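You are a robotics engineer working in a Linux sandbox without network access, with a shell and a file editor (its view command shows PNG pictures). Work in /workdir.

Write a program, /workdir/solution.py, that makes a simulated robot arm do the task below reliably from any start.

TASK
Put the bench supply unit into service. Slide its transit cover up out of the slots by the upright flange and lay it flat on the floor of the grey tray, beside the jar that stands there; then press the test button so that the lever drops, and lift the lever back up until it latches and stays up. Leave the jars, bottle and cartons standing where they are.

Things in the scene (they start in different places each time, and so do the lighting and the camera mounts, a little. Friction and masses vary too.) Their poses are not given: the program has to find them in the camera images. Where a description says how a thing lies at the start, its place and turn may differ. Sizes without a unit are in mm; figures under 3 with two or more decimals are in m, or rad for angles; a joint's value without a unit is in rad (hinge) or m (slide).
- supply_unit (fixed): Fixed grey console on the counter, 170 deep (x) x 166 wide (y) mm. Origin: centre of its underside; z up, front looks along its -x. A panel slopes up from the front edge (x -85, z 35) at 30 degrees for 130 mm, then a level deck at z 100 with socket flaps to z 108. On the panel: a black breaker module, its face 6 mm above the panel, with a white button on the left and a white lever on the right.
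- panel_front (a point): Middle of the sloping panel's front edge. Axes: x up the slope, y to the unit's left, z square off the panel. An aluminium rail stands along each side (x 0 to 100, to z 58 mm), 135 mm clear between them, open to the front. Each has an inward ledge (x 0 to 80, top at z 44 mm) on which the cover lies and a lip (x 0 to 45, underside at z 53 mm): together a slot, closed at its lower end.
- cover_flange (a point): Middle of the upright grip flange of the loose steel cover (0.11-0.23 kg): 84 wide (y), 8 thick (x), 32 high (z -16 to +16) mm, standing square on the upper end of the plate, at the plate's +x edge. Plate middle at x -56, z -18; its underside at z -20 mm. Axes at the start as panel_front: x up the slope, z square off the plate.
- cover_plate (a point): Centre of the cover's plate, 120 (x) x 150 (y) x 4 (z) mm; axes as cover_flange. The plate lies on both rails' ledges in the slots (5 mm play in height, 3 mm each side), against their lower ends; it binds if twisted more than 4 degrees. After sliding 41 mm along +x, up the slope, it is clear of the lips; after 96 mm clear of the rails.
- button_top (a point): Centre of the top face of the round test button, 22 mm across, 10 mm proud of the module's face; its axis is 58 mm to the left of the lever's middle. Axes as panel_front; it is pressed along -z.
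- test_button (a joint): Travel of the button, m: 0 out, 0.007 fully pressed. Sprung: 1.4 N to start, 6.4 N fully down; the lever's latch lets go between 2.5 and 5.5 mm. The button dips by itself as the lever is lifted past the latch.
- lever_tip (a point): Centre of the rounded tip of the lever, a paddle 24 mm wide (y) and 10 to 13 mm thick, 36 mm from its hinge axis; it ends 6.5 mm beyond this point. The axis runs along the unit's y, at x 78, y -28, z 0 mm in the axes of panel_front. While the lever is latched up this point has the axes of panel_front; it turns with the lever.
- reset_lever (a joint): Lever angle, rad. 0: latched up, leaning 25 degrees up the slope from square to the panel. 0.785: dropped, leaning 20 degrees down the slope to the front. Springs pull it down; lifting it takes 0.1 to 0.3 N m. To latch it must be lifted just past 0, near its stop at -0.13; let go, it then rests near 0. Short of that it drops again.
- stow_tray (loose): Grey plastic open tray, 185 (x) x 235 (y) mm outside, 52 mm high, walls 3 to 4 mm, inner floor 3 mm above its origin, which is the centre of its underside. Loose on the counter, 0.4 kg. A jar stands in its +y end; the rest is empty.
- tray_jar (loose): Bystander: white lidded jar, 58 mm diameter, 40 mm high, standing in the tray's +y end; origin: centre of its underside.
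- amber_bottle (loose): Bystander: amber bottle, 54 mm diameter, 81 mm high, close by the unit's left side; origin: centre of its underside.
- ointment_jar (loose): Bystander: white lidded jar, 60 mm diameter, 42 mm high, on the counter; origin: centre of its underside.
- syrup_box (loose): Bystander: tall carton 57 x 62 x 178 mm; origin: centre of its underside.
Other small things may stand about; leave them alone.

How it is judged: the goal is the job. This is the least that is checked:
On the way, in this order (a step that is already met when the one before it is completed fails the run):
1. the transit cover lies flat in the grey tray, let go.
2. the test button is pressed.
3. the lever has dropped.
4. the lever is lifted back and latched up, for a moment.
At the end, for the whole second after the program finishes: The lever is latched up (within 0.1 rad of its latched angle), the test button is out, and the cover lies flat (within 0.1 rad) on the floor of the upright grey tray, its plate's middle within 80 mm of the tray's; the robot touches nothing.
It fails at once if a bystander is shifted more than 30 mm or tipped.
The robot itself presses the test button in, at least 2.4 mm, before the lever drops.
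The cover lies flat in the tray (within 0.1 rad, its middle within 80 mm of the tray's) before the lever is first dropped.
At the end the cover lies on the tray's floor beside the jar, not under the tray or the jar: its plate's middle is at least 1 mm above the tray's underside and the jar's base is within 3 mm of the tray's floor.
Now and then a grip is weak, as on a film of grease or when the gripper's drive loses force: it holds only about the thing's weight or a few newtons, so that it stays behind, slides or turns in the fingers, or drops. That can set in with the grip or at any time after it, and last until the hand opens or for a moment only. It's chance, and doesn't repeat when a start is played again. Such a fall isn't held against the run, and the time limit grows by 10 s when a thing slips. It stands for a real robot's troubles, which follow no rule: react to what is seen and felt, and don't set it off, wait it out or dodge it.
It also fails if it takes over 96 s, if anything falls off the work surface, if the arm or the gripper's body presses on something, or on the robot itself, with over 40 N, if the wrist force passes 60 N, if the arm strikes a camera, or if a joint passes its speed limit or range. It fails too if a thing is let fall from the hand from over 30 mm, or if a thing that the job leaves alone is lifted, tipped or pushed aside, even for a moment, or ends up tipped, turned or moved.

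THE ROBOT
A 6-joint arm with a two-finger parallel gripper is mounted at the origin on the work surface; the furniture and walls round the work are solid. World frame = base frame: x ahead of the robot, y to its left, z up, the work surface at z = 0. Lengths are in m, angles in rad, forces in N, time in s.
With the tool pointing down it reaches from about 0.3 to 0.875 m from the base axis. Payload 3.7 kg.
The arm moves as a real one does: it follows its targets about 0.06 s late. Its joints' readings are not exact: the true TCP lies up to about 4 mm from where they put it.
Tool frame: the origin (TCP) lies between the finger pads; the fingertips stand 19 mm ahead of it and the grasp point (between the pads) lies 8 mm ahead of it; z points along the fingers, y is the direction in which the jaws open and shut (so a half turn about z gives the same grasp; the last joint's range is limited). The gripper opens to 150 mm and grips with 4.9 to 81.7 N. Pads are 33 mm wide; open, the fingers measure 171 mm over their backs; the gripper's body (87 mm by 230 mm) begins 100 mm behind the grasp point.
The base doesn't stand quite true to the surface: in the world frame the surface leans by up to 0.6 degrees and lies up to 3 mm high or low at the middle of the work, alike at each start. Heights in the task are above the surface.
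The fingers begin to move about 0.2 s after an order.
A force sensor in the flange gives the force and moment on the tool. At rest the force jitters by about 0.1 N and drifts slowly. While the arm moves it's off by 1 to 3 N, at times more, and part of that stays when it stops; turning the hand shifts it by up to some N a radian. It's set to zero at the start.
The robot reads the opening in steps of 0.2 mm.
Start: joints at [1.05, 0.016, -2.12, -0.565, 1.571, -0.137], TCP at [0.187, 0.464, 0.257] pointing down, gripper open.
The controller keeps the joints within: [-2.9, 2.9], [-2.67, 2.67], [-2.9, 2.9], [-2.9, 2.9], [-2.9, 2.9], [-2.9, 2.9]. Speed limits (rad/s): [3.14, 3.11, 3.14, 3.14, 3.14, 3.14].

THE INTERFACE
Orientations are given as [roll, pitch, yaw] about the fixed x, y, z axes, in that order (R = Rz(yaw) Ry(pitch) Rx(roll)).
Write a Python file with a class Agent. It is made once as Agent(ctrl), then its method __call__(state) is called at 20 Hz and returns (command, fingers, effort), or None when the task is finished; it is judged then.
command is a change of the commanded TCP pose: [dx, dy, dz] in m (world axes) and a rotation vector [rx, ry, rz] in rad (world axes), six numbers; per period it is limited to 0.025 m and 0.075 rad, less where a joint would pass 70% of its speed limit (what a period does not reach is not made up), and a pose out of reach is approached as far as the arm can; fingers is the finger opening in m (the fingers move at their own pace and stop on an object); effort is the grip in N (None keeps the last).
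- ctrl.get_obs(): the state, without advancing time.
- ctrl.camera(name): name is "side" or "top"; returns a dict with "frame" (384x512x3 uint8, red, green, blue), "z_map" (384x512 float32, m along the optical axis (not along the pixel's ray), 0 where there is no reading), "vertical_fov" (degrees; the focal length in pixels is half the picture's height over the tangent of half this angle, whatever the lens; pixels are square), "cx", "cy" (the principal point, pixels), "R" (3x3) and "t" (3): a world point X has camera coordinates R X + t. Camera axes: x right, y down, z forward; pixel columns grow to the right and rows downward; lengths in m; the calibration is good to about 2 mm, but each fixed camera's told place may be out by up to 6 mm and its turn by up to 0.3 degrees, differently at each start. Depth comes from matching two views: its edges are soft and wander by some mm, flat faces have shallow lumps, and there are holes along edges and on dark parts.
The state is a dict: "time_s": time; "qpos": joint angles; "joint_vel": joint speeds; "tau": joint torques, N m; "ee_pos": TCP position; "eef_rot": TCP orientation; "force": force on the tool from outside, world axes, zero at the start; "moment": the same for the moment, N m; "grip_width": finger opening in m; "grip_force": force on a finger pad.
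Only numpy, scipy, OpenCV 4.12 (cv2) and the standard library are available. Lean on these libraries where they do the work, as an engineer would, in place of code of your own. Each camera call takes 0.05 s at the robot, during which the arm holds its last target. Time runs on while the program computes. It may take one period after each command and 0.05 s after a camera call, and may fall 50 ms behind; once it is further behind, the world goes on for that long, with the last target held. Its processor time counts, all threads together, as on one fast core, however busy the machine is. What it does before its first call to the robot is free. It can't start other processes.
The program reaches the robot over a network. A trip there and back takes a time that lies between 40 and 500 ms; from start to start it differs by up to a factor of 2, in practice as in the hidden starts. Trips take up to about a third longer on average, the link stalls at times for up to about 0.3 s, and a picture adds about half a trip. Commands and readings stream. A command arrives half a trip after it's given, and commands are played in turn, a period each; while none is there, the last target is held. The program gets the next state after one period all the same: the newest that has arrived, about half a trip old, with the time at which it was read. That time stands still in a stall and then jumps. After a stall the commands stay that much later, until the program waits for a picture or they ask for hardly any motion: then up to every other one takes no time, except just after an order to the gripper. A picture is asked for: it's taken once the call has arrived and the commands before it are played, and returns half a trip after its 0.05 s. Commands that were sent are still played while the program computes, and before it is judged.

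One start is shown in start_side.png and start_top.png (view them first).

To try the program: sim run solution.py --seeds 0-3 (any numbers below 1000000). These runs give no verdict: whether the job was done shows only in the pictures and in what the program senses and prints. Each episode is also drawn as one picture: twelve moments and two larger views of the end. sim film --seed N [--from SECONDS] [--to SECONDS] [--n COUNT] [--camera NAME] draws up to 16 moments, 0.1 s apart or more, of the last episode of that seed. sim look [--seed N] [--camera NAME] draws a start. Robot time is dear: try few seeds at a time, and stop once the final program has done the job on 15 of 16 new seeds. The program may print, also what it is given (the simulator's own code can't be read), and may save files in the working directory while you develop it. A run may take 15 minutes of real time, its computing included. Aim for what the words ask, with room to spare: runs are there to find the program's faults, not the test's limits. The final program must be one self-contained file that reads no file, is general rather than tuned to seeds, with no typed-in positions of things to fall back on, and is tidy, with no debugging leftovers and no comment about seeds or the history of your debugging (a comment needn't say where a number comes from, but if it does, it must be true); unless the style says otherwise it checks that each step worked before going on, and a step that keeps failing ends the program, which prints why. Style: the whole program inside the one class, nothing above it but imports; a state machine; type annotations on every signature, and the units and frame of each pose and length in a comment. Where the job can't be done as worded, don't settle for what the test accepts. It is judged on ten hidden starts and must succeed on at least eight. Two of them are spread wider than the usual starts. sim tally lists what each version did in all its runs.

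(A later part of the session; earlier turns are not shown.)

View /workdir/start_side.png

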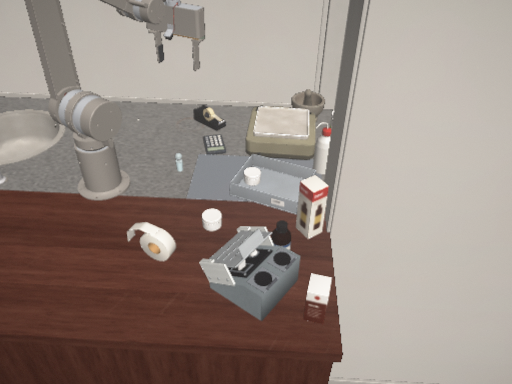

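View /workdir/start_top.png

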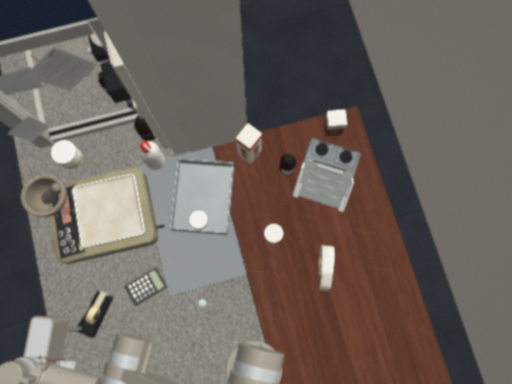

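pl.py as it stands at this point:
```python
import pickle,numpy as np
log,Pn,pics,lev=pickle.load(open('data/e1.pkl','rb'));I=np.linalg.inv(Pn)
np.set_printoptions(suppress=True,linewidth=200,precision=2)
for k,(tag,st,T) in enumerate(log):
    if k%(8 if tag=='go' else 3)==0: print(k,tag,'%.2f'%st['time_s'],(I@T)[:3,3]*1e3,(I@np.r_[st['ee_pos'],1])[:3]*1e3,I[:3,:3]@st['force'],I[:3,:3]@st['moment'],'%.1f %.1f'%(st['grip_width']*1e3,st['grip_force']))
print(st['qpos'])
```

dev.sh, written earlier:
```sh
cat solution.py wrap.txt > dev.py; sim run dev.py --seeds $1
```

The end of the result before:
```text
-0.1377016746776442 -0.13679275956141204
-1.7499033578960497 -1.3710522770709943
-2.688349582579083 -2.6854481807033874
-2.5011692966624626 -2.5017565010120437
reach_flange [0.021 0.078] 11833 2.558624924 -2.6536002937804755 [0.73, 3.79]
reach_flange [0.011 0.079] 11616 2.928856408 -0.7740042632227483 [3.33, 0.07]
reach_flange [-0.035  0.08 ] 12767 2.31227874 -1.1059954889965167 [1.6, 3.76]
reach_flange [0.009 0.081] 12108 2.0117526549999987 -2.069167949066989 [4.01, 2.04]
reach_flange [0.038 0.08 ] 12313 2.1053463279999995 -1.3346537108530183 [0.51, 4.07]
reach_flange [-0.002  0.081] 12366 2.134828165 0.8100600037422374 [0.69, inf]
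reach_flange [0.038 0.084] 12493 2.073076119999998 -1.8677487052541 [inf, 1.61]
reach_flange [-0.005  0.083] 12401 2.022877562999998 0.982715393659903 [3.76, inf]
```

```bash
cd /workdir; bash dev.sh 0-3
```

```text
seed 0: ran (56.8 s, 1.05 s of it while the program computed)
  peaks (forces smoothed over 0.04 s; joint_speed as a share of its limit): {'wrist_N': 36.44, 'joint_speed': 0.7}
  printed:
    correct [0.     0.     0.0024]
    correct [0.0026 0.     0.    ]
    carry room 0.02991303466112244
    align [ -0.7   5.5   1.4 -27.7  17.1   6.4] 0.6145709664068714
    floor 0.00656083005951149
    resync [-5.37037560e-04 -1.58466464e-05  7.68305446e-04  1.35668019e-02
      1.78950321e-02 -1.22878308e-03]
    stowed [ -5.3  12.6   2.4 -29.5  17.4  16.5] 0.5229216454544325
    button -0.00021221793227690675 0.006316500595324364 5.656285305850227
    lever 8.243927319308915
    stop [ 9.79478768e-03 -5.97711027e-05 -2.99173795e-04]
    after -0.6049192905970495
    TAG 11708722 reach_flange 0.0, grip_flange 10.9, withdraw 13.1, carry 15.8, align 20.3, lower 20.3, check_cover 27.2, press_button 31.4, lift_lever 38.9, check_lever 49.6, None 53.3
    qmax [1.05 0.68 2.74 2.15 1.57 1.17] jar [-0.035  0.081] unit [ 0.533 -0.067] tray [ 0.519 -0.338]
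seed 1: stopped at 10.57 s: the force at the wrist passed 60 N (10.57 s, 1.92 s of it while the program computed)
  peaks (forces smoothed over 0.04 s; joint_speed as a share of its limit): {'wrist_N': 66.53, 'joint_speed': 0.35}
  printed:
    correct [0.     0.     0.0063]
seed 2: ran (55.69 s, 1.84 s of it while the program computed)
  peaks (forces smoothed over 0.04 s; joint_speed as a share of its limit): {'wrist_N': 31.21, 'joint_speed': 0.64}
  printed:
    correct [ 0.      0.     -0.0022]
    correct [0.0023 0.     0.    ]
    carry room 0.025344734424697504
    align [ 2.8 -0.7  1.8 -7.6 49.3 45.3] 0.5046667586992158
    floor 0.008984558419669202
    stowed [ -0.5   5.5  -3.4  20.9  17.1 -28.3] 0.4846577127566889
    button -0.0006055379833233778 0.006343542334182117 5.812028897267554
    lever 8.299022944845772
    stop [ 9.13028520e-03 -3.21719882e-05 -2.44345820e-04]
    after -0.3623678124556156
    TAG 11551781 reach_flange 0.0, grip_flange 12.6, withdraw 14.8, carry 17.4, align 21.7, lower 21.7, check_cover 27.7, press_button 31.2, lift_lever 38.0, check_lever 49.4, None 52.8
    qmax [1.05 0.79 2.64 1.89 1.59 0.9 ] jar [0.01 0.08] unit [ 0.54  -0.041] tray [ 0.51  -0.415]
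seed 3: stopped at 11.61 s: the force at the wrist passed 60 N (11.61 s, 1.63 s of it while the program computed)
  peaks (forces smoothed over 0.04 s; joint_speed as a share of its limit): {'wrist_N': 61.32, 'joint_speed': 0.29}
  printed:
    correct [0.     0.     0.0055]
seed 0 drawn, picture: /workdir/pics/film_13_0.png
seed 1 drawn, picture: /workdir/pics/film_13_1.png
seed 2 drawn, picture: /workdir/pics/film_13_2.png
seed 3 drawn, picture: /workdir/pics/film_13_3.png
4 run
```

```bash
cd /workdir; cat > pl.py <<'E'
import pickle,numpy as np,sys
D=pickle.load(open('data/r%s.pkl'%sys.argv[1],'rb'));I=np.linalg.inv(D['panel']);B=np.linalg.inv(D['base'])
if len(sys.argv)>5:I=np.linalg.inv(D['berth'])
np.set_printoptions(suppress=True,linewidth=200,precision=2)
for k,(tag,st,T,X) in enumerate(D['log']):
    if float(sys.argv[2])<=st['time_s']<=float(sys.argv[3]) and k%int(sys.argv[4])==0: print(k,tag,'%.2f'%st['time_s'],(I@T)[:3,3]*1e3,(I@X)[:3,3]*1e3,I[:3,:3]@st['force'],I[:3,:3]@st['moment'],'%.1f %.1f'%(st['grip_width']*1e3,st['grip_force']))
E
python3 pl.py 11708722 7 11.2 2; echo; python3 pl.py 11708722 22 27 3 b; echo;  python3 pl.py 11708722 40 49.6 4
```

View /workdir/pics/film_13_0.png

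```text
86 reach_flange 7.03 [111.   0.  76.] [111.09   0.18  87.54] [ 2.19  0.46 -2.22] [ 0.01  0.47 -0.01] 56.0 0.0
88 reach_flange 7.12 [111.   0.  76.] [110.84   0.08  80.94] [ 1.75  1.11 -1.38] [ 0.02  0.48 -0.  ] 56.0 0.0
90 reach_flange 7.22 [111.   0.  76.] [110.57  -0.02  76.48] [ 1.5   1.17 -2.16] [ 0.04  0.49 -0.01] 56.0 0.0
92 reach_flange 7.32 [111.   0.  76.] [110.71   0.    75.63] [ 2.11  1.05 -1.86] [ 0.02  0.47 -0.01] 56.0 0.0
94 reach_flange 7.42 [111.    0.   75.8] [110.98   0.04  75.92] [ 1.71  0.87 -2.24] [ 0.01  0.48 -0.02] 56.0 0.0
96 reach_flange 7.53 [111.    0.   75.4] [111.22   0.09  76.19] [ 2.07  1.09 -2.32] [ 0.01  0.46 -0.01] 56.0 0.0
98 reach_flange 7.57 [111.   0.  75.] [111.28   0.09  76.25] [ 2.17  1.1  -2.2 ] [ 0.02  0.48 -0.01] 56.0 0.0
100 reach_flange 7.71 [111.     0.    74.86] [111.31   0.09  76.29] [ 2.05  1.06 -2.22] [ 0.04  0.48 -0.03] 56.0 0.0
102 reach_flange 7.83 [111.     0.    74.86] [111.41   0.13  76.38] [ 1.97  1.13 -2.43] [ 0.01  0.48 -0.01] 56.0 0.0
104 reach_flange 7.92 [111.     0.    74.86] [111.56   0.25  76.46] [ 2.13  1.19 -1.93] [ 0.02  0.46 -0.02] 56.0 0.0
106 reach_flange 8.02 [111.     0.    74.66] [111.38   0.32  75.98] [ 2.32  0.74 -2.  ] [0.02 0.46 0.  ] 56.0 0.0
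108 reach_flange 8.09 [111.     0.    74.26] [111.21   0.35  75.55] [ 2.04  1.32 -1.82] [ 0.04  0.48 -0.02] 56.0 0.0
110 reach_flange 8.20 [111.    0.   73.9] [111.13   0.26  75.32] [ 2.21  1.11 -2.07] [ 0.02  0.48 -0.01] 56.0 0.0
112 reach_flange 8.28 [111.     0.    73.87] [111.14   0.22  75.29] [ 2.14  1.26 -2.09] [ 0.03  0.47 -0.02] 56.0 0.0
114 reach_flange 8.37 [111.     0.    73.82] [111.15   0.2   75.24] [ 2.16  0.86 -1.97] [ 0.02  0.48 -0.01] 56.0 0.0
116 reach_flange 8.53 [111.     0.    73.42] [111.17   0.17  74.64] [ 1.97  1.24 -1.79] [ 0.02  0.49 -0.02] 56.0 0.0
118 reach_flange 8.62 [111.     0.    73.02] [111.11   0.14  74.23] [ 2.23  0.48 -2.01] [ 0.01  0.48 -0.02] 56.0 0.0
120 reach_flange 8.72 [111.     0.    72.62] [111.05   0.12  74.03] [ 2.1   1.02 -1.89] [ 0.02  0.49 -0.02] 56.0 0.0
122 reach_flange 8.82 [111.     0.    72.62] [111.14   0.14  74.07] [ 1.88  0.87 -1.87] [ 0.02  0.48 -0.01] 56.0 0.0
124 reach_flange 8.92 [111.     0.    72.38] [111.19   0.17  73.81] [ 1.97  0.73 -1.66] [ 0.03  0.47 -0.02] 56.0 0.0
126 reach_flange 9.02 [111.     0.    71.98] [111.16   0.15  73.34] [ 2.04  0.65 -1.59] [ 0.03  0.49 -0.01] 56.0 0.0
128 reach_flange 9.12 [111.     0.    71.58] [111.12   0.13  72.87] [ 2.05  0.65 -1.48] [-0.    0.47 -0.  ] 56.0 0.0
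130 reach_flange 9.22 [111.     0.    71.34] [111.07   0.12  72.77] [ 1.94  0.36 -1.88] [ 0.01  0.48 -0.  ] 56.0 0.0
132 reach_flange 9.32 [111.     0.    71.34] [111.14   0.14  72.8 ] [ 1.92  0.78 -1.6 ] [ 0.02  0.48 -0.01] 56.0 0.0
134 reach_flange 9.41 [111.     0.    71.12] [111.19   0.18  72.53] [ 1.89  0.65 -1.5 ] [ 0.02  0.47 -0.01] 56.0 0.0
136 reach_flange 9.50 [111.     0.    70.72] [111.16   0.15  72.09] [ 1.74  0.53 -2.  ] [ 0.01  0.48 -0.03] 56.0 0.0
138 reach_flange 9.62 [111.     0.    70.32] [111.11   0.12  71.59] [ 2.19  0.66 -1.94] [ 0.02  0.47 -0.01] 56.0 0.0
140 reach_flange 9.72 [111.     0.    70.09] [111.08   0.13  71.51] [ 1.85  0.39 -1.91] [ 0.01  0.48 -0.01] 56.0 0.0
142 reach_flange 9.81 [111.     0.    70.09] [111.1    0.13  71.54] [ 2.11  0.26 -1.85] [ 0.01  0.47 -0.01] 56.0 0.0
144 reach_flange 9.88 [111.     0.    70.08] [111.18   0.16  71.51] [ 1.99  0.55 -1.73] [0.01 0.47 0.01] 56.0 0.0
146 reach_flange 10.03 [111.    0.   69.7] [111.17   0.16  70.84] [ 1.6   0.47 -2.12] [ 0.01  0.48 -0.  ] 56.0 0.0
148 reach_flange 10.10 [111.    0.   69.3] [111.13   0.16  70.49] [ 2.21  0.49 -1.51] [0.   0.49 0.01] 56.0 0.0
150 reach_flange 10.21 [111.    0.   68.9] [111.07   0.12  70.26] [ 2.05  0.81 -1.72] [ 0.02  0.49 -0.01] 56.0 0.0
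152 reach_flange 10.32 [111.     0.    68.83] [111.08   0.13  70.26] [ 2.12  0.51 -1.86] [ 0.02  0.48 -0.  ] 56.0 0.0
154 reach_flange 10.42 [111.     0.    68.72] [111.19   0.18  70.14] [ 2.14  0.66 -1.28] [ 0.02  0.47 -0.02] 56.0 0.0
156 reach_flange 10.53 [111.     0.    68.32] [111.18   0.15  69.62] [ 1.95  0.77 -1.64] [ 0.03  0.48 -0.  ] 56.0 0.0
158 reach_flange 10.62 [111.     0.    67.05] [111.21   0.16  66.97] [-0.72 -1.38  6.75] [-0.51  1.44  0.06] 56.0 4.1
160 reach_flange 10.72 [111.     0.    69.71] [111.22   0.16  66.96] [-1.36 -2.17  7.63] [-0.63  1.62  0.07] 56.0 4.7
162 reach_flange 10.80 [111.     0.    71.62] [111.2    0.17  66.95] [-1.36 -1.81  7.67] [-0.64  1.62  0.08] 56.0 4.7
164 grip_flange 10.92 [111.   0.  72.] [111.25   0.21  66.92] [-3.84 -4.13 15.75] [-1.23  2.56  0.15] 56.0 8.7
166 grip_flange 11.02 [111.   0.  72.] [111.38   0.18  66.94] [-1.98 -2.03 14.82] [-0.69  2.06  0.08] 56.4 8.5
168 grip_flange 11.12 [111.   0.  72.] [111.59   0.03  68.68] [ 1.91  0.34 -2.34] [0.02 0.47 0.01] 56.0 0.0

366 lower 22.12 [ 1.22  5.54 49.84] [ 0.15  6.41 69.22] [ 3.29 16.57 -1.46] [ 0.61 -0.16 -0.14] 7.8 30.0
369 lower 22.15 [ 1.22  5.54 42.56] [ 0.05  6.58 68.83] [ 3.16 16.28 -1.62] [ 0.64 -0.11 -0.14] 7.8 30.0
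372 lower 22.43 [ 1.22  5.54 35.27] [ 0.79  5.45 55.53] [ 2.71 16.09 -2.5 ] [ 0.61 -0.15 -0.13] 7.8 30.0
375 lower 22.57 [ 1.22  5.54 27.98] [ 0.43  6.25 55.73] [ 3.22 16.79 -0.79] [ 0.63 -0.13 -0.15] 7.8 30.0
378 lower 22.73 [ 1.22  5.54 21.31] [ 0.32  6.54 48.33] [ 3.46 16.33 -1.11] [ 0.63 -0.13 -0.15] 7.8 30.0
381 lower 22.88 [ 1.22  5.54 19.48] [ 0.59  6.11 40.55] [ 2.59 15.81 -1.77] [ 0.63 -0.13 -0.15] 7.8 30.0
384 lower 22.99 [ 1.22  5.54 19.48] [ 0.52  6.24 35.02] [ 3.75 16.36 -1.65] [ 0.64 -0.14 -0.14] 7.8 30.0
387 lower 23.17 [ 1.22  5.54 19.48] [ 0.52  6.29 26.61] [ 3.41 16.01 -1.97] [ 0.62 -0.13 -0.14] 7.8 30.0
390 lower 23.32 [ 1.22  5.54 19.48] [ 0.69  6.   19.8 ] [ 3.07 16.43 -2.19] [ 0.63 -0.14 -0.15] 7.8 30.0
393 lower 23.46 [ 1.22  5.54 19.48] [ 0.7   5.98 18.69] [ 3.15 16.64 -1.42] [ 0.62 -0.15 -0.13] 7.8 30.0
396 lower 23.62 [ 1.22  5.54 18.78] [ 0.7   5.99 18.7 ] [ 3.1  16.83 -1.82] [ 0.64 -0.16 -0.15] 7.8 30.0
399 lower 23.77 [ 1.22  5.54 17.73] [ 0.66  6.07 18.91] [ 3.19 16.59 -1.68] [ 0.63 -0.14 -0.14] 7.8 30.0
402 lower 23.93 [ 1.22  5.54 16.99] [ 0.62  6.17 19.21] [ 2.98 16.67 -2.18] [ 0.63 -0.15 -0.13] 7.8 30.0
405 lower 24.06 [ 1.22  5.54 16.99] [ 0.36  6.62 19.59] [ 3.13 16.74 -2.39] [ 0.64 -0.15 -0.14] 7.8 30.0
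408 lower 24.06 [ 1.22  5.54 16.99] [ 0.36  6.62 19.59] [ 3.13 16.74 -2.39] [ 0.64 -0.15 -0.14] 7.8 30.0
411 lower 24.33 [ 1.22  5.54 16.29] [ 0.39  6.56 17.37] [ 3.14 17.29 -1.67] [ 0.65 -0.11 -0.15] 7.8 30.0
414 lower 24.50 [ 1.22  5.54 15.24] [ 0.49  6.4  17.14] [ 3.2  17.24 -1.67] [ 0.65 -0.12 -0.15] 7.8 30.0
417 lower 24.65 [ 1.22  5.54 14.94] [ 0.48  6.42 17.17] [ 3.29 16.86 -1.36] [ 0.64 -0.13 -0.16] 7.8 30.0
420 lower 24.82 [ 1.22  5.54 14.13] [ 0.52  6.38 16.29] [ 3.12 16.6  -1.96] [ 0.63 -0.13 -0.13] 7.8 30.0
423 lower 24.98 [ 1.22  5.54 13.08] [ 0.56  6.27 15.  ] [ 3.27 16.85 -1.6 ] [ 0.64 -0.14 -0.13] 7.8 30.0
426 lower 25.12 [ 1.22  5.54 12.39] [ 0.56  6.27 14.61] [ 3.23 16.96 -1.7 ] [ 0.63 -0.14 -0.16] 7.8 30.0
429 lower 25.27 [ 1.22  5.54 11.64] [ 0.51  6.37 13.78] [ 3.3  16.88 -1.54] [ 0.62 -0.14 -0.13] 7.8 30.0
432 lower 25.43 [ 1.22  5.54 11.29] [ 0.46  6.51 12.83] [ 4.36 15.35  1.39] [ 0.48 -0.18 -0.09] 7.8 30.0
435 lower 25.58 [ 1.22  5.54 11.29] [ 0.43  6.57 12.58] [ 4.62 15.18  1.99] [ 0.46 -0.22 -0.08] 7.8 30.0
438 lower 25.70 [ 1.22  5.54 11.29] [ 0.4   6.65 12.04] [ 6.13 15.06  3.86] [ 0.49 -0.29 -0.11] 8.0 30.1
441 lower 25.78 [ 1.22  5.54 11.29] [ 0.43  6.59 11.58] [ 5.86 14.86  4.39] [ 0.57 -0.31 -0.15] 8.0 30.2
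444 lower 26.04 [ 1.22  5.54 11.29] [ 0.46  6.29 11.11] [ 3.21 16.83  0.96] [ 0.62 -0.06 -0.14] 17.1 0.0
447 lower 26.12 [ 1.22  5.54 11.29] [ 0.45  6.25 11.06] [ 2.99 16.74  0.72] [ 0.61 -0.08 -0.14] 17.8 0.0
450 lower 26.33 [ 1.22  5.54 15.79] [ 0.43  6.25 11.08] [ 2.96 16.77  0.81] [ 0.61 -0.06 -0.13] 18.0 0.0
453 lower 26.48 [ 1.22  5.54 26.29] [ 0.44  6.26 11.08] [ 3.28 16.83  0.76] [ 0.6  -0.06 -0.15] 18.0 0.0
456 lower 26.61 [ 1.22  5.54 37.54] [ 0.67  5.79 10.85] [ 3.12 16.99  0.33] [ 0.63 -0.08 -0.15] 18.0 0.0
459 lower 26.76 [ 1.22  5.54 48.79] [ 1.2   4.84 15.73] [ 3.51 17.43 -1.57] [ 0.64 -0.08 -0.14] 18.0 0.0
462 lower 26.92 [ 1.22  5.54 60.04] [ 0.6   5.85 29.  ] [ 3.01 16.21 -1.03] [ 0.63 -0.09 -0.14] 18.0 0.0
465 lower 26.92 [ 1.22  5.54 69.04] [ 0.6   5.85 29.  ] [ 3.01 16.21 -1.03] [ 0.63 -0.09 -0.14] 18.0 0.0

688 lift_lever 40.12 [ 37.48 -28.    47.06] [ 37.41 -27.62  71.64] [ 1.4   0.22 -1.71] [-0.02  0.31  0.  ] 0.4 0.0
692 lift_lever 40.30 [ 37.48 -28.    42.71] [ 38.33 -28.05  69.56] [ 1.04  1.31 -0.55] [ 0.03  0.3  -0.02] 0.4 0.0
696 lift_lever 40.58 [ 37.48 -28.    42.71] [ 37.89 -28.11  52.25] [ 1.78  1.25 -1.79] [ 0.03  0.28 -0.03] 0.4 0.0
700 lift_lever 40.77 [ 37.48 -28.    42.71] [ 37.71 -28.26  43.19] [ 1.48  0.77 -1.75] [ 0.02  0.27 -0.01] 0.4 0.0
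704 lift_lever 40.98 [ 37.48 -28.    42.71] [ 38.17 -28.19  42.58] [ 1.36  0.68 -1.6 ] [ 0.02  0.28 -0.01] 0.4 0.0
708 lift_lever 41.16 [ 37.73 -28.    42.71] [ 38.57 -28.09  42.95] [ 2.06  0.83 -1.43] [ 0.02  0.29 -0.  ] 0.4 0.0
712 lift_lever 41.38 [ 40.87 -28.    42.71] [ 38.63 -28.07  43.  ] [ 1.45  0.89 -1.35] [ 0.03  0.29 -0.  ] 0.4 0.0
716 lift_lever 41.58 [ 44.75 -28.    42.71] [ 38.87 -27.99  43.24] [ 1.98  1.08 -1.59] [ 0.02  0.27 -0.02] 0.4 0.0
720 lift_lever 41.78 [ 48.62 -28.    42.71] [ 41.42 -27.91  43.25] [ 1.43  0.79 -1.54] [ 0.01  0.27 -0.02] 0.4 0.0
724 lift_lever 41.90 [ 52.5  -28.    42.71] [ 44.17 -27.9   43.3 ] [ 1.92  0.56 -1.68] [ 0.02  0.27 -0.01] 0.4 0.0
728 lift_lever 42.13 [ 56.37 -28.    42.71] [ 48.5  -28.05  43.14] [ 1.71  0.64 -2.23] [ 0.    0.28 -0.  ] 0.4 0.0
732 lift_lever 42.37 [ 60.25 -28.    42.71] [ 50.9  -28.01  43.06] [-7.95 -0.99  9.73] [-0.42  2.9   0.03] 0.4 5.9
736 lift_lever 42.52 [ 64.12 -28.    42.71] [ 53.74 -27.9   43.19] [-5.58 -0.51  6.59] [-0.22  2.28  0.  ] 0.4 4.6
740 lift_lever 42.73 [ 67.76 -28.    42.71] [ 58.46 -27.83  43.19] [-4.26  0.61  5.21] [-0.1   1.87 -0.02] 0.4 3.6
744 lift_lever 42.98 [ 68.48 -28.    42.71] [ 63.47 -27.83  43.19] [-3.57  0.71  4.43] [-0.06  1.6  -0.01] 0.4 3.0
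748 lift_lever 43.16 [ 68.48 -28.    42.71] [ 66.82 -27.83  43.18] [-5.83  0.07  6.66] [-0.24  2.26  0.01] 0.4 4.5
752 lift_lever 43.38 [ 68.73 -28.    42.71] [ 67.41 -27.86  43.23] [-6.35 -0.37  6.51] [-0.28  2.36  0.01] 0.4 4.7
756 lift_lever 43.58 [ 69.73 -28.    42.71] [ 67.4  -27.86  43.23] [-6.35 -0.36  6.59] [-0.29  2.35  0.01] 0.4 4.7
760 lift_lever 43.76 [ 70.73 -28.    42.71] [ 67.41 -27.86  43.19] [-6.62 -0.17  8.44] [-0.32  2.48  0.01] 0.4 4.9
764 lift_lever 43.88 [ 71.73 -28.    42.71] [ 67.8  -27.86  43.18] [-6.79 -0.31  8.94] [-0.3   2.64 -0.01] 0.4 5.3
768 lift_lever 44.18 [ 72.73 -28.    42.71] [ 68.97 -27.87  43.21] [-8.08 -0.72  9.32] [-0.41  2.9  -0.02] 0.4 5.9
772 lift_lever 44.38 [ 73.73 -28.    42.71] [ 69.68 -27.88  43.12] [-8.61 -0.85  8.33] [-0.33  2.94 -0.  ] 0.4 5.9
776 lift_lever 44.53 [ 74.73 -28.    42.71] [ 70.13 -27.89  43.09] [-9.79 -0.48 10.25] [-0.38  3.3  -0.02] 0.4 6.8
780 lift_lever 44.77 [ 75.73 -28.    42.71] [ 71.2  -27.91  43.05] [-10.27  -0.79  10.26] [-0.42  3.38 -0.02] 0.4 6.9
784 lift_lever 44.94 [ 76.73 -28.    42.71] [ 72.09 -27.92  42.99] [-9.81 -0.58  8.95] [-0.37  3.27 -0.04] 0.4 6.6
788 lift_lever 45.12 [ 77.73 -28.    42.71] [ 72.51 -27.93  42.95] [-11.1   -1.15  10.1 ] [-0.43  3.65 -0.03] 0.4 7.5
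792 lift_lever 45.35 [ 78.73 -28.    42.71] [ 74.88 -27.91  42.63] [-4.58  0.48 -2.2 ] [-0.    1.71 -0.01] 0.4 2.8
796 lift_lever 45.55 [ 79.73 -28.    42.71] [ 75.81 -27.93  42.57] [-5.26  1.28 -3.49] [ 0.23  1.82 -0.05] 0.4 2.7
800 lift_lever 45.77 [ 80.73 -28.    42.71] [ 77.69 -27.95  42.69] [-6.15  1.61 -3.05] [ 0.2   1.99 -0.04] 0.4 2.8
804 lift_lever 45.98 [ 81.73 -28.    42.71] [ 78.62 -27.99  42.69] [-5.94  1.77 -3.09] [ 0.23  2.01 -0.05] 0.4 2.9
808 lift_lever 46.18 [ 82.73 -28.    42.71] [ 79.66 -28.06  42.7 ] [-5.86  1.5  -2.6 ] [ 0.2   2.02 -0.06] 0.4 2.9
812 lift_lever 46.38 [ 83.73 -28.    42.71] [ 80.68 -28.09  42.71] [-6.01  1.22 -2.61] [ 0.17  2.05 -0.04] 0.4 2.9
816 lift_lever 46.55 [ 84.73 -28.    42.71] [ 80.83 -28.1   42.64] [-8.61  1.07  0.28] [ 0.05  2.84 -0.04] 0.4 4.7
820 lift_lever 46.74 [ 85.73 -28.    42.71] [ 80.95 -28.08  42.58] [-11.5   -0.05   2.67] [-0.07  3.59 -0.01] 0.4 6.6
824 lift_lever 46.98 [ 86.73 -28.    42.71] [ 81.08 -28.08  42.51] [-14.9    0.08   6.32] [-0.25  4.59 -0.01] 0.4 9.0
828 lift_lever 47.14 [ 87.73 -28.    42.71] [ 81.15 -28.07  42.47] [-17.22  -0.43   8.73] [-0.35  5.24  0.01] 0.4 10.6
832 lift_lever 47.38 [ 88.12 -28.    42.71] [ 81.28 -28.06  42.41] [-20.73  -1.05  12.59] [-0.53  6.23  0.01] 0.4 12.9
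836 lift_lever 47.58 [ 83.41 -28.    42.71] [ 81.38 -28.04  42.36] [-23.41  -1.75  15.55] [-0.68  7.05  0.01] 0.4 15.0
840 lift_lever 47.75 [ 77.61 -28.    42.71] [ 81.48 -28.04  42.31] [-26.06  -2.27  18.21] [-0.82  7.79  0.04] 0.4 16.8
844 lift_lever 47.95 [ 71.81 -28.    42.71] [ 81.37 -28.1   42.48] [-21.81  -0.14   8.02] [-0.32  6.39 -0.03] 0.4 12.5
848 lift_lever 48.16 [ 66.01 -28.    42.71] [ 80.8  -28.2   42.94] [-5.01  1.37 -2.44] [ 0.24  1.91 -0.05] 0.4 2.7
852 lift_lever 48.38 [ 60.57 -28.    42.71] [ 76.94 -28.16  43.72] [0.33 1.4  0.84] [ 0.13  0.79 -0.04] 0.4 1.3
856 lift_lever 48.56 [ 59.48 -28.    42.71] [ 72.02 -28.28  43.44] [ 2.01  0.63 -1.41] [ 0.03  0.27 -0.01] 0.4 0.0
860 lift_lever 48.77 [ 59.48 -28.    42.71] [ 64.21 -28.16  43.09] [ 2.24  1.02 -2.23] [ 0.02  0.27 -0.02] 0.4 0.0
864 lift_lever 48.97 [ 59.48 -28.    42.71] [ 60.01 -28.13  42.82] [ 1.99  0.95 -1.94] [ 0.04  0.29 -0.03] 0.4 0.0
868 lift_lever 49.16 [ 59.48 -28.    48.41] [ 60.01 -28.12  42.84] [ 2.03  1.   -1.6 ] [ 0.02  0.26 -0.02] 0.4 0.0
872 lift_lever 49.35 [ 59.48 -28.    66.46] [ 60.   -28.12  42.84] [ 1.91  1.19 -1.54] [ 0.02  0.26 -0.02] 0.4 0.0
876 lift_lever 49.58 [ 59.48 -28.    79.76] [ 60.01 -28.25  48.46] [ 1.66  1.1  -1.84] [ 0.02  0.25 -0.02] 0.4 0.0
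```

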